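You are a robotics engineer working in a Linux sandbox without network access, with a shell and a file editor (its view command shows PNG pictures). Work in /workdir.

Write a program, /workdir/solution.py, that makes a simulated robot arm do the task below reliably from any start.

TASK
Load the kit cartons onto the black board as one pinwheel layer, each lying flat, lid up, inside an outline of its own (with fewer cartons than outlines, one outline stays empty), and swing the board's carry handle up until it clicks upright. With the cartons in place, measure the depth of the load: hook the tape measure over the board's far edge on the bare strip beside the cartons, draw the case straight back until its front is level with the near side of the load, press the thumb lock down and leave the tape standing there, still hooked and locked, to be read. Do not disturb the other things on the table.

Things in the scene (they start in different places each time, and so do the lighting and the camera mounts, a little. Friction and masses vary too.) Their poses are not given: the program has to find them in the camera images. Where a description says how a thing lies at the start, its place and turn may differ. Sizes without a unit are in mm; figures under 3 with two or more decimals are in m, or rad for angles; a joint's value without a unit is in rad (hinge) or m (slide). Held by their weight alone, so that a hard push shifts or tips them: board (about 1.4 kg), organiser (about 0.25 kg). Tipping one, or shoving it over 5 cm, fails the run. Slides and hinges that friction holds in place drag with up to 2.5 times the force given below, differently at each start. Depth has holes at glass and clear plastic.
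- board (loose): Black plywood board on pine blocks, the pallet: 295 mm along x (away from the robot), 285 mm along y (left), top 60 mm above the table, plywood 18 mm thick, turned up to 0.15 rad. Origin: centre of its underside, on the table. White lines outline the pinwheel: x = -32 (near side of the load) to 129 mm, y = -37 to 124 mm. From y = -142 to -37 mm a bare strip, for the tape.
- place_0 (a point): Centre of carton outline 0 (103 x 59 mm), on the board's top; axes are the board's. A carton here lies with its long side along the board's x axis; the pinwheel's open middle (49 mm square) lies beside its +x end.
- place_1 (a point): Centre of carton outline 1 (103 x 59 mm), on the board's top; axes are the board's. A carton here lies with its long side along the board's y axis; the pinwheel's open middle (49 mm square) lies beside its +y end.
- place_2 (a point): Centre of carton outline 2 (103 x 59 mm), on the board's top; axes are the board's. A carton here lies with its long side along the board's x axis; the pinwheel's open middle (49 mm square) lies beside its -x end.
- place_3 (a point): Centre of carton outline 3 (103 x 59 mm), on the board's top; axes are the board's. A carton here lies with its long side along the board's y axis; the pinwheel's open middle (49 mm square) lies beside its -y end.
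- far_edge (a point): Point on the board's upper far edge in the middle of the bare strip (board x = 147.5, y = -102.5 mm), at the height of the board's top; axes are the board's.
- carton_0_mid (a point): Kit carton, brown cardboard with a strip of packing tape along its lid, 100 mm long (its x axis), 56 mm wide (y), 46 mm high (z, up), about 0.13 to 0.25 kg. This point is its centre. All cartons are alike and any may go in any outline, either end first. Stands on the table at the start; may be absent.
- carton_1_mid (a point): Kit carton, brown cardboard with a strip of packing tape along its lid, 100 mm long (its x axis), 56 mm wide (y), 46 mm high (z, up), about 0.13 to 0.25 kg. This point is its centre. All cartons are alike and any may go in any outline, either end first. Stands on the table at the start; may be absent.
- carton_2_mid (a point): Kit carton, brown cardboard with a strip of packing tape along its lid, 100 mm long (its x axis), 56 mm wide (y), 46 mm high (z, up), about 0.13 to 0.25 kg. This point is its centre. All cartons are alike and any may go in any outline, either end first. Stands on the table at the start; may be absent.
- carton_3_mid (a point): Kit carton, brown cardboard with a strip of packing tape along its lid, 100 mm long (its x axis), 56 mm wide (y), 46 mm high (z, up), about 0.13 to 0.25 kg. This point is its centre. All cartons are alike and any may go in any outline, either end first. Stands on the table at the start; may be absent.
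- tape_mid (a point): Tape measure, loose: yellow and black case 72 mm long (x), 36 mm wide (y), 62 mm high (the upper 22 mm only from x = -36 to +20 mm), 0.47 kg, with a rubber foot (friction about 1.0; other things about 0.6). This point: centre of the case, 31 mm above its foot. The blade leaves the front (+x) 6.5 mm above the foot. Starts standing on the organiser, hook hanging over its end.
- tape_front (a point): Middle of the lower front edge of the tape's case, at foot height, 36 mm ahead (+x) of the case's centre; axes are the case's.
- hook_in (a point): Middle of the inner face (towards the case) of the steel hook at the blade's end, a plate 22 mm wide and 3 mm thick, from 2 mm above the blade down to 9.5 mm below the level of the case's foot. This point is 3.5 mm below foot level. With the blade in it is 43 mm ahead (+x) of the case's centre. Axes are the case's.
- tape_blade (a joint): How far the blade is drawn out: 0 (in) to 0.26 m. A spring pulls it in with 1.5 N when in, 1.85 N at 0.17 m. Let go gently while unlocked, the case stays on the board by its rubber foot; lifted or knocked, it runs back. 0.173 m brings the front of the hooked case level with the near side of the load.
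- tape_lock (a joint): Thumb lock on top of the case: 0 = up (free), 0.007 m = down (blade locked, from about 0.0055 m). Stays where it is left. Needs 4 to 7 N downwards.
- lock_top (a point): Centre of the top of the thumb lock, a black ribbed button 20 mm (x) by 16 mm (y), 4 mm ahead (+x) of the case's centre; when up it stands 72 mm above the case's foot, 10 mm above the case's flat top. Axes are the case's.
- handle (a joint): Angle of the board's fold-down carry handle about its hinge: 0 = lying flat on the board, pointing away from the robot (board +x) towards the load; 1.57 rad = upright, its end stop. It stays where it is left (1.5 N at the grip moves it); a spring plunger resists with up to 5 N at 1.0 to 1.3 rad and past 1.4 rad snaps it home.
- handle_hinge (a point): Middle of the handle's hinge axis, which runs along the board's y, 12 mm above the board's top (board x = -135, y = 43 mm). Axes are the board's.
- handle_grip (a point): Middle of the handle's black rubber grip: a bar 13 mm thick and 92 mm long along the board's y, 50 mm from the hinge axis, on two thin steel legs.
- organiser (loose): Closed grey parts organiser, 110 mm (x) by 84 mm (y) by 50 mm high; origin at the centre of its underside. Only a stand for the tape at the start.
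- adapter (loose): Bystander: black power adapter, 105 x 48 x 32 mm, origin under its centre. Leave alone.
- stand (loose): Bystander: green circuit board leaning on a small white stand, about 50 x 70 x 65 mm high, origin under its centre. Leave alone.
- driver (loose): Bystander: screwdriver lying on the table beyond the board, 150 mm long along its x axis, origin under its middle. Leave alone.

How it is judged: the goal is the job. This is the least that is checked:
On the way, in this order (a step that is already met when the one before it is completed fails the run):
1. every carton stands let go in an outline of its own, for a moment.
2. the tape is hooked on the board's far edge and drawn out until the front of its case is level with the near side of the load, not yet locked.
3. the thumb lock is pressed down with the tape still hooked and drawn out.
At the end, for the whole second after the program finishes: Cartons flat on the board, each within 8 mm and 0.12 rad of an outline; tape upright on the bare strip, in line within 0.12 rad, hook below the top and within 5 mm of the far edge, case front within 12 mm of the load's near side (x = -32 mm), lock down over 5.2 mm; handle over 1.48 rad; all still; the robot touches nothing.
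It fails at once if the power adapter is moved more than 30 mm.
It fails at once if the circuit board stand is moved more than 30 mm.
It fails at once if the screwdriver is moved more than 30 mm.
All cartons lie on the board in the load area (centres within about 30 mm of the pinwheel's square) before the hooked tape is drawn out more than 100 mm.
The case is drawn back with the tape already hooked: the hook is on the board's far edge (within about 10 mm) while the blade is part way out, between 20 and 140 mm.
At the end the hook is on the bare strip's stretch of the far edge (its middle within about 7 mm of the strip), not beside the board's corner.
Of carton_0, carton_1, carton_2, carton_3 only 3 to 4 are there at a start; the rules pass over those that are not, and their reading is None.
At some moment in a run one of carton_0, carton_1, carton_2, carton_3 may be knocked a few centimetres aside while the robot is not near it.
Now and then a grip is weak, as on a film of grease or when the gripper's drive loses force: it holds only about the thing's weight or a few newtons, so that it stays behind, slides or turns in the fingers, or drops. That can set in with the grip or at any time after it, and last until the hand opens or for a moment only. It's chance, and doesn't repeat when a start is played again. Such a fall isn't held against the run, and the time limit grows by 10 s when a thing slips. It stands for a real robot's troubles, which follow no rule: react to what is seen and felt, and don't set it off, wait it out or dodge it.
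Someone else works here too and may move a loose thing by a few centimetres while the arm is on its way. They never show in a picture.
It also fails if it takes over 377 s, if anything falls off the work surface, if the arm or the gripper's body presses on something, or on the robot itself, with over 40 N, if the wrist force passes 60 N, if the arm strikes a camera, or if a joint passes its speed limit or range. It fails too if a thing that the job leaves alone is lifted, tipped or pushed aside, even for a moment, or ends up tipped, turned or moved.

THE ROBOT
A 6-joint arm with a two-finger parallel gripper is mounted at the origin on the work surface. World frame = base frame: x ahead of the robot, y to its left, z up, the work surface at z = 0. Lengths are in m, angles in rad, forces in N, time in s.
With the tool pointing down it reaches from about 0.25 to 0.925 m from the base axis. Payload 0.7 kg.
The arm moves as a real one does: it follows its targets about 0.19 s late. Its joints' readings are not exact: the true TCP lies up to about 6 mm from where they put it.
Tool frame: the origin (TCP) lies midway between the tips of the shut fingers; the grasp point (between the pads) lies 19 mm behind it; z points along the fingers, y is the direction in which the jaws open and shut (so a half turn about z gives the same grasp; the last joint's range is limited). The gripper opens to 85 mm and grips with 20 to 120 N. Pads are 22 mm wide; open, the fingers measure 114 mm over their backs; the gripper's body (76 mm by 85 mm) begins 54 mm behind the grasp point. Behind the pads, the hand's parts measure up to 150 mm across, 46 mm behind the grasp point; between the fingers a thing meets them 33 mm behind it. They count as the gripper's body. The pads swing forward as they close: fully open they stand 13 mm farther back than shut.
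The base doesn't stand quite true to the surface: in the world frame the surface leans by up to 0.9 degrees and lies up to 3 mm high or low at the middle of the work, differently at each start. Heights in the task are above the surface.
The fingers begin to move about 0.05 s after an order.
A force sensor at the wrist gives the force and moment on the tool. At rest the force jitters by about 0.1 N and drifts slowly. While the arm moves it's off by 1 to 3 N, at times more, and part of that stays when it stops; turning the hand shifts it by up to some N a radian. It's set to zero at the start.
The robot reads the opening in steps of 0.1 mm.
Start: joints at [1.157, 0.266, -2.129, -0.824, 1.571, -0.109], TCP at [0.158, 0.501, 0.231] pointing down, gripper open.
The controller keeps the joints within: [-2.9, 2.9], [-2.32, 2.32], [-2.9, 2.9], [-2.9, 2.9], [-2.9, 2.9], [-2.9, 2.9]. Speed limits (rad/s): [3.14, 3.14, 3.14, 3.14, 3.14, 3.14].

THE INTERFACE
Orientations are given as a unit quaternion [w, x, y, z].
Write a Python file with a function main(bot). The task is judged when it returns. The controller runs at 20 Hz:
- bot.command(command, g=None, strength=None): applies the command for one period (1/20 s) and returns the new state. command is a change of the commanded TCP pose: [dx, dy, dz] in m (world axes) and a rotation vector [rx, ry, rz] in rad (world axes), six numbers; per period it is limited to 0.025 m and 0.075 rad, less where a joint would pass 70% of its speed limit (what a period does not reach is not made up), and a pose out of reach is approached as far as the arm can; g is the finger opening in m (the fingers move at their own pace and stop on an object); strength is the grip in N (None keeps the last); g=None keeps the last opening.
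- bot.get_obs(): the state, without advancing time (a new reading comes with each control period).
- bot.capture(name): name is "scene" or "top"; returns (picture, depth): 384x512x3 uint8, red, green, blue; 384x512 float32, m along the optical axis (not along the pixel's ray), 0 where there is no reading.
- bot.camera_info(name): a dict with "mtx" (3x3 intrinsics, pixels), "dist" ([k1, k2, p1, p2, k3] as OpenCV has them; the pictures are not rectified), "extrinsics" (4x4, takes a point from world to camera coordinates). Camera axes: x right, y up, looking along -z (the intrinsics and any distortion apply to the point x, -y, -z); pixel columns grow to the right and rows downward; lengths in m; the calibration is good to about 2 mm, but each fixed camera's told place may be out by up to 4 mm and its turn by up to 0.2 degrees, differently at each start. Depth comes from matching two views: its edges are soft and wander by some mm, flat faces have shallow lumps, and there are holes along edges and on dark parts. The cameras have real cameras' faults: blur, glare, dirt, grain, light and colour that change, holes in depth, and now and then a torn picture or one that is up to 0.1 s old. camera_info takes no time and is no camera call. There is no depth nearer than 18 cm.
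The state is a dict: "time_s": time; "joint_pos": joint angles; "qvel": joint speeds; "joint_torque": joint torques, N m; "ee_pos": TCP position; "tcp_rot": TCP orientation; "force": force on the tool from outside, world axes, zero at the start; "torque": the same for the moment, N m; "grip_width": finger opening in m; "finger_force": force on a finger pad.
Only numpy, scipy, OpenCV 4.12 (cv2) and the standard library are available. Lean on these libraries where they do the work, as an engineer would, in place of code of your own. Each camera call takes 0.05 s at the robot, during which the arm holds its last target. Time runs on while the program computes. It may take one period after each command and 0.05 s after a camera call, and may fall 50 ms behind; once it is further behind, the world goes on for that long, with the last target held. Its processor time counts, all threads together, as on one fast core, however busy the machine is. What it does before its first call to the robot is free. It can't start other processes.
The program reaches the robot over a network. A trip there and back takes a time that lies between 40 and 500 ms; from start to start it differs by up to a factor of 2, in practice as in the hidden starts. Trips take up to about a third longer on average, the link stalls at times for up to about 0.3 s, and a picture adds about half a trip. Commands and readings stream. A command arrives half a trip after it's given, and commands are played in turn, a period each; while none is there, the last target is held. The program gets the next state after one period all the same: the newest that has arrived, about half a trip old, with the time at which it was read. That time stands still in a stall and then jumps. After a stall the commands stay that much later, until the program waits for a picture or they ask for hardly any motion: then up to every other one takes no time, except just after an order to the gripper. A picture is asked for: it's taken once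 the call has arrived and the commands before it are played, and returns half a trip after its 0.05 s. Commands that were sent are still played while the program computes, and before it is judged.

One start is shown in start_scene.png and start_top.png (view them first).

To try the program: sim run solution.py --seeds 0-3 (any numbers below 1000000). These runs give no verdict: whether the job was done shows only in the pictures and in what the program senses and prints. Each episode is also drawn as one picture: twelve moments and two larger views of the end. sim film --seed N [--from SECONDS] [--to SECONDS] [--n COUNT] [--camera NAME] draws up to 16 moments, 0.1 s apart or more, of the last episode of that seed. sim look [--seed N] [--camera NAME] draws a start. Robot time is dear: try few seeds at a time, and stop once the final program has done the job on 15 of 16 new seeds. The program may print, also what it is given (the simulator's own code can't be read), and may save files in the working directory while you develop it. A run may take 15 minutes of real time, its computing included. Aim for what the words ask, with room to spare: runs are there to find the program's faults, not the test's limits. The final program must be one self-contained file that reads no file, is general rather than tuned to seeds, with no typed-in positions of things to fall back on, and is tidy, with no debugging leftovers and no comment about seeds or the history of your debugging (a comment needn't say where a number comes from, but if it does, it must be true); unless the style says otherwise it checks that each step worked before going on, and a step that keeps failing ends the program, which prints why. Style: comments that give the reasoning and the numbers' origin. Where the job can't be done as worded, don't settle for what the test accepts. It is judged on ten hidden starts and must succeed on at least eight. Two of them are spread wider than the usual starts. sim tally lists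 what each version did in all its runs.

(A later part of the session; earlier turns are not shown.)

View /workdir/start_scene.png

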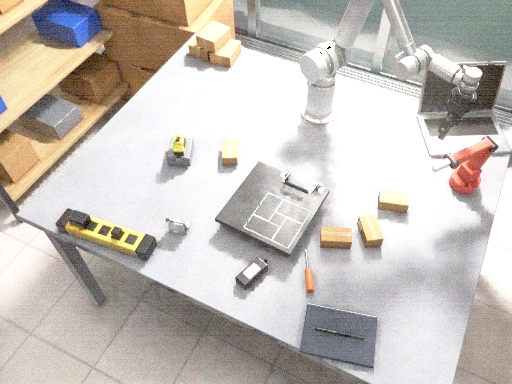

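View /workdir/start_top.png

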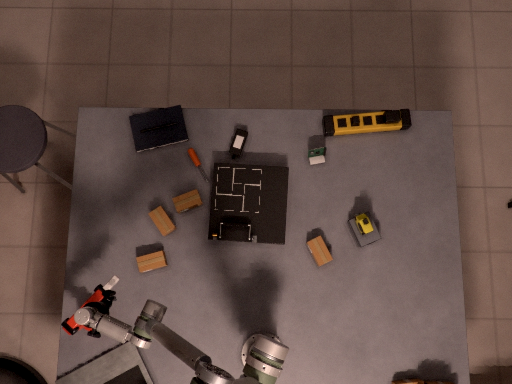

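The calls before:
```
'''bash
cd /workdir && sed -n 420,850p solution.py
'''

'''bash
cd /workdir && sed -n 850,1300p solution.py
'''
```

```text
            carton.pose, _ = fit_solid(views, *carton.solid, others)
    return cartons


def lid_is_up(views, carton):
    """Whether either camera sees the packing tape, which is less red than the cardboard."""
    top = carton.base + CARTON[2]
    for view in views:
        left, middle, right = (view.sample(view.redness, lid_points(
            compose(carton.pose, [0, y, 0]), [0.04, 0.002], top)).mean() for y in (0.017, 0, -0.017))
        if middle < 0.87 * (left + right) / 2:     # sample pictures: 0.6 to 0.8, and 1.0 lid down
            return True
    return False


def find_tape(views, board, yellow):
    """The tape is the yellow patch that stands highest over its floor and is not too long."""
    top = views[0]
    labels, count = ndimage.label(cv2.dilate(yellow.astype(np.uint8), np.ones((5, 5))))
    blobs = [top.xyz[yellow & (labels == k)] for k in range(1, count + 1)]
    blobs = [p for p in blobs if len(p) > 40 and np.ptp(p[:, :2], axis=0).max() < 0.11]
    if not blobs:
        return None
    p = max(blobs, key=lambda p: np.percentile(p[:, 2] - BOARD_TOP * within(board, p, BOARD_HALF), 75))
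    height = np.percentile(p[:, 2], 75)
    pose, _ = best_rectangle(p, TAPE[:2], np.arange(0, np.pi, 0.1))
    on_board = within(board, pose[:2], BOARD_HALF)
    floors = [BOARD_TOP, BOARD_TOP + CARTON[2]] if on_board else [0.0, ORGANISER_TOP]
    floor = min(floors, key=lambda z: abs(height - TAPE[2] - z))
    level = abs(height - TAPE[2] - floor) < 0.012
    base = floor if level else max(height - TAPE[2], 0.0)
    # The button and the sloping front tell which end is which.
    pose, _ = min((fit_solid(views, TAPE_FACES, pose + [0, 0, turn], base) for turn in (0, np.pi)),
                  key=lambda fit: fit[1])
    pose, _ = fit_solid(views, TAPE_FACES, pose, base)
    return Thing(np.r_[TAPE[:2], LOCK_UP], TAPE_FACES, pose, base, level)


def handle_angle(view, board):
    """The angle of the grip about the hinge, from the highest points over the grip's path."""
    p = local(board, view.xyz[view.read & view.work]) - HINGE
    p = p[(np.abs(p[:, 1]) < 0.035) & (np.hypot(p[:, 0], p[:, 2]) < HANDLE_ARM + 0.018)]
    if len(p) < 50:
        return 0.0
    crest = np.median(p[np.argsort(p[:, 2])[-30:]], axis=0)     # the grip covers about 60 pixels
    return np.arctan2(max(crest[2] - HANDLE_BAR / 2, 0), crest[0])


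def blade_end(views, tape):
    """Where the yellow blade ends (table frame), or None if it is not out."""
    case = lid_points(tape.pose, [0.03, 0.012], tape.base + 0.056)
    level, view = max(((np.median(v.sample(v.warm, case)), v) for v in views), key=lambda o: o[0])
    ahead = np.arange(0.042, 0.30, 0.002)
    across = np.arange(-0.024, 0.0241, 0.002)
    grid = np.stack(np.meshgrid(ahead, across, tape.base + 0.0065, indexing="ij"), -1)[:, :, 0]
    warm = ndimage.uniform_filter1d(view.sample(view.warm, placed(tape.pose, grid)), 5, axis=1)
    lit = warm.max(1) > 0.2 * level               # low, as the cartons may shade the blade
    # The case may hide or shade the first 20 mm, and the printed scale leaves short gaps.
    lit = ndimage.binary_closing(np.r_[np.ones(20, bool), lit[10:]], np.ones(7))[10:]
    length = np.argmin(lit)
    if length <= 12:
        return None
    profile = warm[max(length - 20, 10):length].mean(0)
    sideways = np.average(across, weights=np.maximum(profile - profile.max() / 2, 0) + 1e-9)
    return placed(tape.pose, [ahead[length], sideways])


def find_hand(view, expected):
    """The middle of the open hand, whose black knuckles stand out either side along y.

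    `expected` is where the arm puts the point between them. None if they are not seen.
    """
    along, across = np.arange(-0.045, 0.0451, 0.001), np.arange(-0.105, 0.1051, 0.001)
    grid = np.stack(np.meshgrid(along, across, 0.0, indexing="ij"), -1)[:, :, 0] + expected
    tone = view.sample(view.bright, grid)
    tips = []
    for side in (-1, 1):
        outer = side * across > 0.035
        table = np.median(tone[:, side * across > 0.095])
        dark = (tone < (table + np.percentile(tone[:, outer], 3)) / 2) & outer
        if not 100 < dark.sum() < 2500:
            return None
        points = grid[dark][:, :2]
        reach = np.percentile(side * points[:, 1], 97)
        tips.append([np.median(points[side * points[:, 1] > reach - 0.02, 0]), side * reach])
    span = np.subtract(*tips[::-1])
    return np.mean(tips, axis=0) if np.allclose(span, [0, 0.147], atol=0.012) else None


class Scene:
    """All that one look, with the arm parked, tells."""

    def __init__(self, views, board):
        top, self.oblique = views
        self.board = board
        coloured, yellow = colour_masks(views, board)
        self.tape = find_tape(views, board, yellow)
        self.cartons = find_cartons(views, board, self.tape, coloured)
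        self.lids_up = all(lid_is_up(views, carton) for carton in self.cartons)
        self.handle = handle_angle(top, board)
        self.blade_end = None if self.tape is None else blade_end(views, self.tape)
        self.things = self.cartons + [self.tape] * (self.tape is not None)
        # Depth edges were seen to wander by up to 10 mm, so the things whose poses are known
        # are cut out of the point cloud with that margin and stand in as their exact shapes.
        p = top.xyz[top.read & (top.height > 0.012) & (top.height < 0.30)]
        known = (p[:, 0] < 0.2) | (p[:, 0] < PARK[0] + 0.11) & (np.abs(p[:, 1]) < 0.16)   # the arm
        known |= within(board, p, BOARD_HALF + 0.01) & (p[:, 2] < BOARD_TOP + 0.012)
        for thing in self.things:
            known |= within(thing.pose, p, thing.size[:2] / 2 + 0.012)
        self.clutter = np.vstack([p[~known], lid_points(board, BOARD_HALF, BOARD_TOP)])

    def obstacles(self, without):
        return np.vstack([self.clutter] + [lid_points(t.pose, t.size / 2, t.base + t.size[2])
                                           for t in self.things if t is not without])

    def around(self, pose, without):
        """Obstacle points within the hand's reach of a pose, in that pose's frame."""
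        p = local(pose, self.obstacles(without))
        return p[np.hypot(p[:, 0], p[:, 1]) < 0.12]

    def highest(self, start, end, held, along):
        """The top of the highest thing that the held one may pass over from start to end."""
        p = self.obstacles(held)
        way = end[:2] - start[:2]
        share = np.clip((p[:, :2] - start[:2]) @ way / (way @ way + 1e-9), 0, 1)
        sweep = np.hypot(held.size[0] / 2 + abs(along), held.size[1] / 2) + 0.018   # it may turn
        near = np.linalg.norm(p[:, :2] - start[:2] - share[:, None] * way, axis=1) < sweep
        return max(np.sort(np.r_[np.zeros(5), p[near, 2]])[-5], held.base)   # 4 strays are noise

    def changed(self, now, centre, radius, ceiling, taken=None):
        """Whether the oblique camera sees other heights near `centre` than it did at the look.

        Whatever is above `ceiling` is taken for the hand and its load, and the place
        of the thing `taken` is passed over.
        """
        before = self.oblique
        near = np.zeros_like(now.read)
        for view in (before, now):
            near |= np.linalg.norm(view.xyz[..., :2] - centre[:2], axis=-1) < radius
        hand = cv2.dilate((np.maximum(now.height, before.height) > ceiling).astype(np.uint8),
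                          np.ones((11, 11))) > 0
        if taken is not None:
            hand |= before.silhouette(*taken.solid, 4)
        differs = near & ~hand & now.read & before.read & (
            np.abs(now.height - before.height) > 0.018)
        # The opening removes the thin fringes that wandering depth edges leave.
        return ndimage.binary_opening(differs, np.ones((3, 3))).sum() > 20


def finger_room(points, along, opening, height):
    """The least sideways gap between the hand and `points`, which are in the held thing's frame.

    The hand grips `along` from the thing's centre with its TCP at `height`. Each row of
    `parts` is half width, inner and outer distance from the axis, and lower end over the TCP.
    """
    parts = [(0.013, opening / 2, opening / 2 + 0.015, 0.004),      # pads
             (0.020, opening / 2, opening / 2 + 0.024, 0.048),      # links behind the pads
             (0.020, 0.0, 0.075, 0.060)]                            # knuckles, 150 mm across
    u, v = np.abs(points[:, 0] - along), np.abs(points[:, 1])
    gaps = np.full(len(points), 1.0)
    for half, inner, outer, lowest in parts:
        gap = np.maximum(u - half, np.maximum(inner - v, v - outer))
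        gaps = np.where(points[:, 2] > height + lowest - 0.003, np.minimum(gaps, gap), gaps)
    return np.sort(np.r_[gaps, 1, 1, 1])[2]                          # two stray points are noise


# ================================================================ the arm
class Arm:
    """Motion in the table frame. The hand points down; yaw is that of the pads' long way."""

    PERIOD = 0.05

    def __init__(self, bot):
        self.bot = bot
        self.obs = bot.get_obs()
        self.lean = Rotation.identity()
        self.offset = np.zeros(3)
        self.strength = 0.0
        self.resync()

    def resync(self):
        """Commands are increments, so take the target from the readings while free and at rest."""
        self.target = np.array(self.obs["ee_pos"], float)
        self.rot = self.read_rot()
        x_axis = self.rot.apply([1, 0, 0])
        self.yaw = np.arctan2(x_axis[1], x_axis[0])

    def read_rot(self):
        return Rotation.from_quat(np.roll(self.obs["tcp_rot"], -1))

    def to_table(self, point):
        return self.lean.inv().apply(point - self.offset - WORK_MIDDLE) + WORK_MIDDLE

    @property
    def goal(self):
        return self.to_table(self.target)

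    @property
    def position(self):
        return self.to_table(self.obs["ee_pos"])

    @property
    def width(self):
        return self.obs["grip_width"]

    def step(self, point, yaw):
        target = self.lean.apply(point - WORK_MIDDLE) + WORK_MIDDLE + self.offset
        rot = self.lean * Rotation.from_euler("xz", [np.pi, yaw])
        self.obs = self.bot.command(np.r_[target - self.target, (rot * self.rot.inv()).as_rotvec()])
        self.target, self.rot, self.yaw = target, rot, yaw

    def hold(self, periods=1, **gripper):
        for _ in range(periods):
            self.obs = self.bot.command(np.zeros(6), **gripper)

    def settle(self):
        """Wait until the arm is at rest on its target. Returns what is left of the distance.

        Sideways the wrist gives about 1 mm per newton, so a load can hold it off its target;
        then the wait ends once it has been still for a second, which is longer than any lag.
        """
        still_since = self.obs["time_s"]
        for _ in range(80):
            gap = np.linalg.norm(self.obs["ee_pos"] - self.target)
            if np.abs(self.obs["qvel"]).max() > 0.03:
                still_since = self.obs["time_s"]
            elif self.obs["time_s"] > still_since + 1 or (
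                    gap < 0.0015 and (self.read_rot() * self.rot.inv()).magnitude() < 0.008):
                break
            self.hold()
        return gap

    def move(self, point, yaw=None, speed=0.35, wait=True):
        """A straight line with a smooth start and stop.

        0.35 m/s and 1.2 rad/s keep the joints under the controller's cap, so that no
        increment is cut short.
        """
        point, yaw = np.array(point, float), self.yaw if yaw is None else yaw
        start, start_yaw = self.goal, self.yaw
        distance, turn = np.linalg.norm(point - start), abs(yaw - start_yaw)
        # The smoothstep peaks at 1.5 times its mean speed; the root holds it to 1.2 m/s2.
        seconds = max(1.5 * distance / speed, 1.5 * turn / 1.2, np.sqrt(5 * distance), 0.15)
        for t in np.linspace(0, 1, int(seconds / self.PERIOD) + 2)[1:]:
            share = t * t * (3 - 2 * t)
            self.step(start + share * (point - start), start_yaw + share * (yaw - start_yaw))
        if wait and self.settle() > 0.015:
            raise Retry("the arm did not reach its target")

    def to_height(self, z, **options):
        self.move(np.r_[self.goal[:2], z], **options)

    def feel_down(self, z_end, baseline, lead, force=4.0):
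        """Lower the hand until it is pushed up with `force`. Returns that height, or None.

        The readings are late by an unknown time, so the target never leads the last reading by
        more than `lead`. Whatever the link does, that bounds the force at 10 N per mm of lead,
        the stiffness measured on the bare fingertips; through a held thing it is about half.
        Only the vertical force is used: the sideways readings shift as the hand turns.
        """
        goal, pushed_since = self.goal, None
        for _ in range(600):
            z, now = self.position[2], self.obs["time_s"]
            if self.obs["force"][2] - baseline < force:
                pushed_since = None
                if z < z_end + 0.0012:
                    return None
                goal[2] = min(goal[2], max(z_end, goal[2] - lead / 4, z - lead))
            elif pushed_since is None:               # one reading alone may be a jolt
                pushed_since = now
            elif now > pushed_since:
                self.step(np.r_[goal[:2], max(z, goal[2])], self.yaw)
                return z
            self.step(goal, self.yaw)
        raise Retry("the hand stopped on its way down")

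    def vertical_force(self):
        readings = []
        for _ in range(3):
            self.hold()
            readings.append(self.obs["force"][2])
        return np.mean(readings)

    def open(self, opening):
        self.hold(g=opening)
        for _ in range(60):
            self.hold()
            if abs(self.width - opening) < 0.002:
                return

    def close_on(self, width, strength):
        """Close on something `width` wide, and return whether that is what was found.

        The pads swing forward as they close, and at full pace they ram the thing into what it
        stands on with up to 40 N. So they close at 40 mm/s and 20 N, and tighten afterwards.
        """
        for opening in np.arange(self.width, width - 0.006, -0.002):
            self.hold(g=opening, strength=20)
        for force in np.linspace(20, strength, 4):
            self.hold(g=0.0, strength=force)
        widths = {}                                  # by reading time, as a stall repeats a reading
        for _ in range(40):
            self.hold()
            widths[self.obs["time_s"]] = self.width
            if (len(widths) > 4 and np.ptp(list(widths.values())[-4:]) < 0.0003
                    and self.obs["finger_force"] > 0.7 * strength):
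                break
        self.strength = strength
        return abs(self.width - width) < 0.005

    @property
    def grip_is_weak(self):
        return self.obs["finger_force"] < 0.35 * self.strength


def wrist_allows(point, yaw):
    """The last joint stands at about bearing - yaw - 0.15, and its limit is 2.9."""
    return abs(np.arctan2(point[1], point[0]) - yaw - 0.15) < 2.7


# ================================================================ the job
@dataclass
class Transfer:
    """How a thing is moved. `start` and `end` are its poses, with yaws the wrist can take."""
    start: np.ndarray
    end: np.ndarray
    along: float           # grip point, from the thing's centre along the x axis of those poses
    opening: float
    height: float          # of the TCP over the thing's underside
    room: float = 0.0      # least gap to anything beside the fingers


class Job:
    def __init__(self, bot):
        self.arm = Arm(bot)
        self.cameras = [Camera(bot, "top"), Camera(bot, "scene")]
        self.scene = None
        self.offset_cov = np.eye(2) * 0.006 ** 2    # the stated camera and TCP errors together
        self.landing = None                         # the last transfer, until it has been seen
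        self.carton_count = 0
        self.share = 0.5                            # of the cartons' 8 mm and 0.12 rad tolerance
        self.locked = False
        self.attempts = {}
        self.broken_off = 0

    def say(self, text):
        print(f"{self.arm.obs['time_s']:6.1f} s  {text}")

    # ---------------------------------------------------------------- looking
    def look(self):
        arm = self.arm
        # 0.17 m clears the highest things: the upright handle and the tape on its stand.
        if arm.goal[2] < 0.17:
            arm.to_height(0.175, wait=False)
        first = self.scene is None
        arm.move(PARK, 0.0 if first else np.clip(arm.yaw, -1.2, 1.2), wait=first)
        views = [camera.view() for camera in self.cameras]
        arm.hold(2)
        arm.settle()
        arm.resync()
        board = find_board(views[0])
        if first:
            self.align(views, board)
        self.scene = Scene(views, board)
        self.learn_offset()

    def moved(self, *where):
        """A last glance before going down: has anything there been moved since the look?"""
        # A second picture keeps a torn one from raising an alarm.
        return all(self.scene.changed(self.cameras[1].view(1), *where) for _ in range(2))

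    # ---------------------------------------------------------------- hand-eye calibration
    def align(self, views, board):
        """First guess at the arm's frame, good enough for the open jaws to straddle a carton."""
        arm = self.arm
        shift = board[:2] - find_board(views[1], find_board(views[1]))[:2]
        self.cameras[1].pos[:2] += shift             # the oblique camera now agrees with the top one
        views[1].xyz[..., :2] += shift
        # The two cameras' errors are independent, so their mean is nearer the truth.
        plane = np.mean([camera.plane for camera in self.cameras], axis=0)
        arm.lean = lean(plane)
        arm.offset = np.r_[-shift / 2, plane[2] / 2]   # halved: the table is within 3 mm of z = 0
        knuckles = arm.position + [0, 0, 0.065]      # 19 + 46 mm behind the TCP
        seen = find_hand(views[0], knuckles)
        if seen is not None:
            arm.offset[:2] += knuckles[:2] - seen
            self.offset_cov = np.eye(2) * 0.004 ** 2
        self.say(f"hand {'not ' if seen is None else ''}sighted; "
                 f"hand-eye offset {np.round(1000 * arm.offset, 1)} mm")

    def touch_board(self):
        """Measure the height offset on the bare strip, where the lock will be pressed."""
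        arm = self.arm
        spot = placed(self.scene.board, [LOAD_NEAR - TAPE[0] / 2, STRIP_Y + 0.01])
        arm.hold(g=0.0, strength=40)
        arm.move(np.r_[spot, 0.15], self.scene.board[2])
        if self.moved(self.scene.board, 0.22, 0.11):
            raise Retry("something at the board was moved")
        baseline = arm.vertical_force()
        arm.to_height(BOARD_TOP + 0.014, wait=False)   # over the stated height errors together
        z = arm.feel_down(BOARD_TOP - 0.015, baseline, lead=0.002)
        if z is None:
            raise Retry("the fingers did not meet the board")
        arm.offset[2] += z - BOARD_TOP
        self.say(f"touched the board {1000 * (z - BOARD_TOP):+.1f} mm from where it was seen")

    def learn_offset(self):
        """Kalman update of the sideways offset from where the last carton landed.

        If the offset is wrong by d, the hand is at -d at both ends. The jaws centre the carton,
        but along its length it keeps the error of the pick, turned with the hand. So it lands
        at (u_end u_start' - I) d, with u its long axis.
        """
        transfer, self.landing = self.landing, None
        level = [c.pose for c in self.scene.cartons if c.level]
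        if transfer is None or not level:
            return
        error = min((pose[:2] - transfer.end[:2] for pose in level), key=np.linalg.norm)
        frame = axes(transfer.end[2])
        model = np.outer(frame[:, 0], axes(transfer.start[2])[:, 0]) - np.eye(2)
        noise = frame @ np.diag([0.002 ** 2, 0.0007 ** 2]) @ frame.T
        inverse = np.linalg.inv(model @ self.offset_cov @ model.T + noise)
        if error @ inverse @ error < 16:             # beyond 4 sigma it has slipped or been knocked
            gain = self.offset_cov @ model.T @ inverse
            self.arm.offset[:2] += gain @ error
            self.offset_cov = (np.eye(2) - gain @ model) @ self.offset_cov
        self.offset_cov += np.eye(2) * 0.0005 ** 2   # the offset varies a little from place to place
        self.say(f"carton landed {np.round(1000 * error, 1)} mm from its aim; "
                 f"hand-eye offset now {np.round(1000 * self.arm.offset, 1)} mm")

    # ---------------------------------------------------------------- picking and placing
```

```text
    # ---------------------------------------------------------------- picking and placing
    def wrist_yaws(self, start, end):
        """Both poses, given the hand's yaws with least wrist travel (a half turn of both is the
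        same grip). None if the turn is near a half turn and the wrist's range does not cover it."""
        options = []
        for k, lap in itertools.product(range(-2, 3), (-1, 0, 1)):
            first = wrap(start[2]) + k * np.pi
            last = first + wrap(end[2] - start[2]) + lap * 2 * np.pi
            if wrist_allows(start, first) and wrist_allows(end, last):
                options.append((abs(first - self.arm.yaw) + 2 * abs(last - first), first, last))
        if not options:
            return None
        _, first, last = min(options)
        return np.r_[start[:2], first], np.r_[end[:2], last]

    def plan(self, thing, end, floor, flips, heights, alongs):
        """The grip with most room for the fingers at both ends of a transfer, or None."""
        uncalibrated = np.trace(self.offset_cov) > 0.005 ** 2
        enough = 0.014 if uncalibrated else 0.009
        width = thing.size[1]
        options = []
        for flip in flips:
            poses = self.wrist_yaws(thing.pose + [0, 0, flip], end)
            if poses is None:
                continue
            at_start, at_end = (self.scene.around(pose, thing) for pose in poses)
            turn = abs(wrap(poses[1][2] - poses[0][2]))
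            # Only a turn of a right angle or more shows the hand-eye offset along the carton.
            turn_cost = -0.002 * turn if uncalibrated and thing.base == 0 else 0.0004 * turn
            for along, height in itertools.product(alongs, heights):
                end_room = finger_room(at_end, along, width + RELEASE, floor + height)
                for spare in (0.010, 0.015, 0.021, 0.029):     # 56 + 29 mm is fully open
                    room = min(spare / 2, end_room,
                               finger_room(at_start, along, width + spare, thing.base + height))
                    # Room comes first, up to `enough`; then a central, deep and wide grip.
                    score = (min(room, enough) - turn_cost
                             - 0.06 * abs(along) - 0.15 * height + 0.01 * spare)
                    options.append((score, Transfer(*poses, along, width + spare, height, room)))
        return max(options, key=lambda option: option[0], default=(0, None))[1]

    def pick(self, thing, transfer, strength):
        arm = self.arm
        spot = placed(transfer.start, [transfer.along, 0])
        top = thing.base + thing.size[2]
        hover = max(top + 0.06, 0.16)                # high enough for the camera to see under it
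        arm.hold(g=transfer.opening)
        arm.move(np.r_[spot, hover], transfer.start[2])
        if self.moved(thing.pose, 0.11, hover - 0.02):
            raise Retry("something was moved while the arm was on its way")
        baseline = arm.vertical_force()
        # The open fingertips stand 5 to 13 mm above the TCP, so they start above the top. Once
        # they are past it, and there is room beside the thing, there is nothing left to meet.
        grip = thing.base + transfer.height
        plain = thing.level and transfer.room > 0.005
        arm.to_height(top + (0.002 if plain else 0.025), wait=False)
        if arm.feel_down(max(top - 0.022, grip) if plain else grip, baseline, 0.005) is not None:
            raise Retry("a finger came down on something")
        arm.to_height(grip)
        if not arm.close_on(thing.size[1], strength):
            found = arm.width
            arm.open(transfer.opening)
            raise Retry(f"the fingers closed to {1000 * found:.0f} mm, not on the thing's width")

    def check_grip(self, thing):
        if self.arm.width < thing.size[1] - 0.006:
            self.put_down("it slipped in the fingers")

    def put_down(self, reason):
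        """Break off a transfer. What is still between the fingers is set down, not dropped."""
        arm = self.arm
        if arm.width > 0.003:
            arm.feel_down(0.012, arm.vertical_force(), lead=0.006, force=3)
            arm.open(CARTON[1] + RELEASE)
        raise Retry(reason)

    def carry(self, thing, transfer, aim, floor, below=0.0):
        """Take the held thing to over aim(), which is asked again if the board has been moved.

        It travels only 20 mm above what it passes, so that a fall is short. `below` is how far
        a part of it hangs under its underside.
        """
        arm = self.arm
        for second_look in (False, True):
            end = aim()
            transfer.end = np.r_[end[:2], transfer.end[2] + wrap(end[2] - transfer.end[2], np.pi)]
            spot = placed(transfer.end, [transfer.along, 0])
            passed = self.scene.highest(arm.goal, spot, thing, transfer.along)
            underside = max(passed, floor) + 0.02 + below
            z = underside + transfer.height
            if arm.goal[2] < z:
                arm.to_height(z, speed=0.2)
            self.check_grip(thing)
            if arm.grip_is_weak and not second_look:
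                self.put_down("the grip has lost its force")
            if thing.faces is CARTON_FACES and not within(self.scene.board, arm.goal, BOARD_HALF):
                self.travel_end_first(spot, transfer.end[2])
            arm.move(np.r_[spot, arm.goal[2]], transfer.end[2], speed=0.3, wait=False)
            arm.to_height(z)
            self.check_grip(thing)
            if second_look or not self.moved(transfer.end, 0.20, underside - 0.01, thing):
                return
            self.check_grip(thing)
            self.say("something near the goal was moved; looking again")
            self.look()

    def travel_end_first(self, spot, final_yaw):
        """Cross the table and the board's edge with the carton's long side along the way.

        Dropped while it moves sideways, a carton rolls over, or ends up along the board where no
        finger fits. Dropped end first, it mostly lands lid up and with its sides free.
        """
        arm = self.arm
        way = spot - arm.goal[:2]
        heading = arm.yaw + wrap(np.arctan2(way[1], way[0]) - arm.yaw, np.pi)
        # Within 0.25 rad is good enough, and saves some turning.
        yaws = [np.clip(arm.yaw, h - 0.25, h + 0.25) for h in heading + np.pi * np.arange(-1, 2)]
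        yaws = [y for y in yaws if wrist_allows(arm.goal, y) and wrist_allows(spot, y)]
        if yaws:
            yaw = min(yaws, key=lambda y: abs(y - arm.yaw) + abs(final_yaw - y))
            arm.move(arm.goal, yaw, wait=False)
            arm.move(np.r_[spot, arm.goal[2]], speed=0.3, wait=False)

    def lower(self, rest):
        """Lower the held thing to just over TCP height `rest`, where it should stand.

        Returns the force reading with it hanging free, or None if it came to stand higher.
        """
        arm = self.arm
        baseline = arm.vertical_force()
        z = arm.feel_down(rest + 0.005, baseline, lead=0.007)
        if z is None:
            return baseline
        self.say(f"touched down {1000 * (z - rest):.0f} mm early")
        if z > rest + 0.012:
            # It may have turned in the fingers: with the lightest grip, pressing rights it.
            arm.hold(6, strength=20)
            arm.feel_down(rest, baseline, lead=0.004, force=12)
            return None
        arm.to_height(z + 0.004)
        return baseline

    # ---------------------------------------------------------------- cartons
    def seats(self):
        """For each carton near an outline: outline index -> (carton, distance, turn)."""
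        seats = {}
        for k, outline in enumerate(OUTLINES):
            for carton in self.scene.cartons:
                error = relative(compose(self.scene.board, outline), carton.pose)
                distance, turn = np.hypot(*error[:2]), abs(wrap(error[2], np.pi))
                if carton.level and distance < 0.022 and turn < 0.5:
                    seats[k] = (carton, distance, turn)
        return seats

    def unseated(self):
        """The cartons that are not yet well in an outline."""
        good = [carton for carton, distance, turn in self.seats().values()
                if distance < 0.008 * self.share and turn < 0.12 * self.share]
        return [c for c in self.scene.cartons if c not in good]

    def blocked(self, pose, carton):
        """Whether another carton lies where this one would be put."""
        corners = 1000 * CARTON[:2] / 2 * np.array([(1, 1), (-1, 1), (-1, -1), (1, -1)])
        shapes = [np.float32(placed(p * [1000, 1000, 1], corners))
                  for p in [pose] + [c.pose for c in self.scene.cartons if c is not carton]]
        return any(cv2.intersectConvexConvex(shapes[0], s)[0] > 40 for s in shapes[1:])   # mm2

    def free_spot(self, near):
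        """The closest place on the table with room for a carton and the open hand."""
        spots = np.stack(np.meshgrid(np.arange(0.36, 0.7, 0.02), np.arange(-0.5, 0.5, 0.02)),
                         -1).reshape(-1, 2)
        room = spatial.cKDTree(self.scene.obstacles(None)[:, :2]).query(spots)[0]
        score = np.minimum(room, 0.1) - 0.05 * np.linalg.norm(spots - near[:2], axis=1)
        return spots[np.where(np.abs(spots[:, 1]) > 0.2, score, -1).argmax()]

    def plan_carton(self, carton, end, floor):
        """The inner finger of the fourth carton fits only in the pinwheel's open middle, 30 mm
        off the carton's centre. A carton may go in either end first."""
        return self.plan(carton, end, floor, flips=(0, np.pi), heights=(0.012, 0.020),
                         alongs=(0, 0.012, -0.012, 0.026, -0.026, 0.031, -0.031))

    def choose_carton(self):
        """The next carton, its outline (None to set it aside on the table) and the transfer."""
        board, seats, todo = self.scene.board, self.seats(), self.unseated()
        options = []
        for carton in todo:
            own = [k for k, seat in seats.items() if seat[0] is carton]
            # In this order each carton but the fourth has its inner side free for a finger, and
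            # the two outlines along the board's edges, where a knock can topple it, come last.
            ends = {k: compose(board, OUTLINES[k]) for k in own or (0, 3, 2, 1)
                    if own or k not in seats}
            free = [k for k in ends if not self.blocked(ends[k], carton)]
            if free:
                options.append((carton, free[0], self.plan_carton(carton, ends[free[0]], BOARD_TOP)))
        options = [o for o in options if o[2].room > 0]
        if not options:                                # hemmed in: take one out of the way
            options = [(c, None, self.plan_carton(c, np.r_[self.free_spot(c.pose), c.pose[2]], 0))
                       for c in todo]
            options = [o for o in options if o[2].room > -0.002]
        if not options:
            raise Retry("a carton lies where the fingers have no room to grip it")
        # What lies on the board is in the way of the others, and a leaning one may be on top.
        return max(options, key=lambda o: (o[0].base > 0.02, not o[0].level, o[2].room))

    def load_carton(self):
        arm = self.arm
        carton, k, transfer = self.choose_carton()
        self.say(f"carton at {np.round(carton.pose, 3)} to outline {k}, gripped "
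                 f"{1000 * transfer.along:.0f} mm off centre, {1000 * transfer.room:.0f} mm of room")
        floor = 0.0 if k is None else BOARD_TOP
        aside = transfer.end

        def aim(margin=0.004):
            """It comes down a little outward of its place, clear of both neighbours."""
            if k is None:
                return aside
            outward = np.sign(OUTLINES[k][:2] - LOAD_MIDDLE)
            return compose(self.scene.board, OUTLINES[k] + np.r_[margin * outward, 0])

        self.pick(carton, transfer, 50)
        rest = floor + transfer.height
        shift = relative(transfer.start, transfer.end)
        if carton.level and k is not None and np.hypot(*shift[:2]) < 0.012 and abs(shift[2]) < 0.3:
            arm.to_height(rest + 0.005)                # a small correction needs no carrying
            baseline = arm.vertical_force()
        else:
            self.carry(carton, transfer, aim, floor)
            baseline = self.lower(rest)
        if baseline is not None:
            transfer.end[:2] = aim(0)[:2]
            arm.move(np.r_[placed(transfer.end, [transfer.along, 0]), arm.goal[2]],
                     transfer.end[2], speed=0.03)
            arm.feel_down(rest - 0.008, baseline, lead=0.0022, force=3)
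            self.check_grip(carton)
            if carton.level and k is not None:
                self.landing = transfer
        arm.open(CARTON[1] + RELEASE)

    # ---------------------------------------------------------------- handle
    def raise_handle(self):
        """Pinch the grip to lift it off the board, then push it home with the far finger.

        It cannot be pushed from flat, where a push points at the hinge. Letting go of the
        pinch before the plunger (1.0 rad) leaves it free to turn on the pad and to snap home.
        """
        arm, board = self.arm, self.scene.board

        def tcp(angle, back=0.0):
            """The bar lies 9 mm up the pads, which keeps the tips 3 mm off the board."""
            return placed(board, HINGE + [HANDLE_ARM * np.cos(angle) - back, 0,
                                          HANDLE_ARM * np.sin(angle) - 0.009])

        def swing(first, last, back):
            for angle in np.linspace(first, last, int(abs(last - first) / 0.025) + 2):   # 25 mm/s
                arm.step(tcp(angle, back), arm.yaw)
            arm.settle()

        start = self.scene.handle
        cage = 0.034
        slack = (cage - HANDLE_BAR) / 2
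        arm.hold(g=cage)
        arm.move(np.r_[tcp(start)[:2], 0.17], board[2] + np.copysign(np.pi / 2, arm.yaw))
        if self.moved(board, 0.22, 0.15):
            raise Retry("something at the board was moved")
        baseline = arm.vertical_force()
        arm.to_height(tcp(start)[2] + 0.022, wait=False)
        touched = arm.feel_down(tcp(start)[2], baseline, lead=0.004)
        if touched is not None and touched > tcp(start)[2] + 0.004:
            raise Retry("a finger came down on the handle")
        if start < 0.85:
            held = arm.close_on(HANDLE_BAR, 20)
            if held:
                # The bar has to turn between the pads. At 20 N that takes a pull of 9 N, enough
                # to start lifting the board's near side, so the pinch is eased a little.
                arm.hold(4, g=arm.width + 0.0003)
                swing(start, 0.85, 0)
                held = abs(arm.width - HANDLE_BAR) < 0.005
            arm.open(cage)
            if not held:
                raise Retry("the handle slipped out of the fingers")
            start = 0.85
        arm.move(tcp(start, slack), speed=0.03)
        swing(start, 1.53, slack)                    # 6 mm past the snap, 2 mm short of the stop
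        arm.move(tcp(np.pi / 2), speed=0.05)

    # ---------------------------------------------------------------- tape
    def tape_hooked(self):
        """Whether the tape stands in line on the strip with its hook over the far edge."""
        scene = self.scene
        x, y, yaw = relative(scene.board, scene.tape.pose)
        if not (scene.tape.level and scene.tape.base == BOARD_TOP
                and abs(y - STRIP_Y) < 0.025 and abs(yaw) < 0.3):
            return False
        if x + HOOK_AHEAD > BOARD_HALF[0] - 0.028:     # too little blade out to be seen
            return x + HOOK_AHEAD > BOARD_HALF[0] - 0.001
        if scene.blade_end is None:
            return False
        end = local(scene.board, scene.blade_end)
        return abs(end[0] - BOARD_HALF[0]) < 0.012 and abs(end[1] - STRIP_Y) < 0.03

    def tape_error(self):
        """The case's front from the load's near side, and its turn from the board's x axis."""
        scene = self.scene
        case = relative(scene.board, scene.tape.pose)
        line = case[2]
        if scene.blade_end is not None:               # the long blade shows the turn best
            dx, dy = local(scene.board, scene.blade_end) - case[:2]
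            line = np.arctan2(dy, dx)
        return case[0] + TAPE[0] / 2 - LOAD_NEAR, line

    def tape_drawn(self, share):
        front, turn = self.tape_error()
        return abs(front) < 0.012 * share and abs(turn) < 0.12 * share

    def grip_tape(self, end):
        """Grip the case. With the TCP 28 mm up, the lock stays 8 mm under the hand's palm."""
        tape = self.scene.tape
        transfer = self.plan(tape, end, BOARD_TOP, flips=(0,), heights=(0.028, 0.036),
                             alongs=(0, 0.012, -0.012, 0.022, -0.022))
        if transfer is None or transfer.room < -0.002:
            raise Retry("the tape stands where the hand cannot take it")
        self.pick(tape, transfer, 80)
        return transfer

    def hook_tape(self):
        """Stand the tape on the strip with its hook 10 mm beyond the far edge, and let go.

        Letting go levels it on the board. That matters: drawn out with the nose only 0.04 rad
        up, the hook would rise off the edge.
        """
        tape = self.scene.tape
        if not tape.level:
            raise Retry("the tape is not standing on its foot")

        def aim():
            return compose(self.scene.board, [BOARD_HALF[0] + 0.010 - HOOK_AHEAD, STRIP_Y, 0])

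        self.say(f"tape at {np.round(tape.pose, 3)} to the far edge")
        self.locked = False
        transfer = self.grip_tape(aim())
        self.carry(tape, transfer, aim, BOARD_TOP, below=HOOK_DROP)
        rest = BOARD_TOP + transfer.height
        baseline = self.lower(rest)
        if baseline is not None:                       # its weight is 4.6 N
            self.arm.feel_down(rest - 0.008, baseline, lead=0.0025, force=4.5)
        self.arm.open(TAPE[1] + RELEASE)

    def draw_tape(self):
        """Draw the case back 3 mm above the board: its foot cannot drag the board along, and
        the hook still reaches 6.5 mm down the edge."""
        arm = self.arm
        transfer = self.grip_tape(compose(self.scene.board, [LOAD_NEAR - TAPE[0] / 2, STRIP_Y, 0]))
        rest = BOARD_TOP + transfer.height
        arm.to_height(rest + 0.003)
        arm.move(np.r_[placed(transfer.end, [transfer.along, 0]), rest + 0.003], transfer.end[2],
                 speed=0.07)
        self.check_grip(self.scene.tape)
        arm.feel_down(rest - 0.003, arm.vertical_force(), lead=0.002, force=4.5)
        arm.open(TAPE[1] + RELEASE)

    def press_lock(self):
        """Press with the shut fingertips; the button's travel and final height are the check."""
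        arm, scene = self.arm, self.scene
        button = placed(scene.tape.pose, [LOCK_AHEAD, 0])
        arm.hold(g=0.0, strength=60)
        arm.move(np.r_[button, 0.19], scene.board[2])
        if self.moved(button, 0.15, 0.17):
            raise Retry("something near the tape was moved")
        baseline = arm.vertical_force()
        arm.to_height(BOARD_TOP + LOCK_UP + 0.007, wait=False)
        # 20 N is more than the 7 N that the lock needs, times 2.5 for its friction.
        z = arm.feel_down(BOARD_TOP + TAPE[2] - 0.003, baseline, lead=0.0027, force=20)
        if z is None:
            raise Retry("the fingers met nothing where the lock should be")
        # Down it stands at 65 mm, locking from 66.5; the case beside it would be met at 62.
        self.say(f"lock pressed to {1000 * (z - BOARD_TOP):.1f} mm over the board")
        self.locked = abs(z - BOARD_TOP - LOCK_DOWN) < 0.0015

    # ---------------------------------------------------------------- the loop
    def look_again(self):
        raise Retry(f"{len(self.scene.cartons)} of {self.carton_count} cartons are seen, and the "
                    f"tape is {'not ' if self.scene.tape is None else ''}seen")

    def next_step(self):
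        """The first thing still to do and the number of tries it gets, or None when done."""
        scene = self.scene
        self.carton_count = min(max(self.carton_count, len(scene.cartons), 3), 4)
        # Once the layer is complete, or after many tries, only a clear error is worth a regrip.
        if self.attempts.get("load_carton", 0) >= 8 or (scene.cartons and not self.unseated()):
            self.share = 0.75
        if scene.tape is not None and scene.tape.base > BOARD_TOP + 0.02:   # dropped on the load
            return self.hook_tape, 5
        if self.unseated():
            return self.load_carton, 14
        if len(scene.cartons) < self.carton_count or scene.tape is None:
            return self.look_again, 4
        if scene.handle < 1.4:                        # past 1.4 rad it has snapped home
            return self.raise_handle, 4
        if not self.tape_hooked():
            return self.hook_tape, 5
        # Aim for half the tolerance, but do not disturb a locked tape for less than most of it.
        if not self.tape_drawn(0.85 if self.locked else 0.5):
            return self.draw_tape, 5
        if not self.locked:
            return self.press_lock, 4
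        return None

    def attempt(self, step, tries):
        """Run one step. False if it broke off."""
        name = step.__name__
        self.attempts[name] = self.attempts.get(name, 0) + 1
        if self.attempts[name] > tries:
            raise GiveUp(f"{name} has not worked in {tries} tries")
        if self.arm.obs["time_s"] > TIME_LIMIT - 15:
            raise GiveUp(f"no time is left for {name}")
        try:
            step()
        except Retry as reason:
            self.say(f"{name} broke off: {reason}")
            self.broken_off += 1
            if self.broken_off > 5:
                raise GiveUp(f"six attempts in a row broke off, the last because {reason}")
            return False
        self.broken_off = 0
        return True

    def run(self):
        self.look()
        while not self.attempt(self.touch_board, 4):
            self.look()
        self.look()                                   # the touch can shift the board by 2 mm
        while (step := self.next_step()) is not None:
            self.attempt(*step)
            self.look()
        if not self.scene.lids_up:
            raise GiveUp("all is in place, but a carton has turned over and lies lid down")
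        front, turn = self.tape_error()
        errors = ", ".join(f"{1000 * d:.1f} mm / {t:.3f} rad" for _, d, t in self.seats().values())
        self.say(f"done: cartons off by {errors}; handle at {self.scene.handle:.2f} rad; "
                 f"tape front off by {1000 * front:+.1f} mm, turned {turn:+.3f} rad, locked")


def main(bot):
    job = Job(bot)
    try:
        job.run()
    except (GiveUp, Retry) as reason:
        job.say(f"stopped: {reason}")
```

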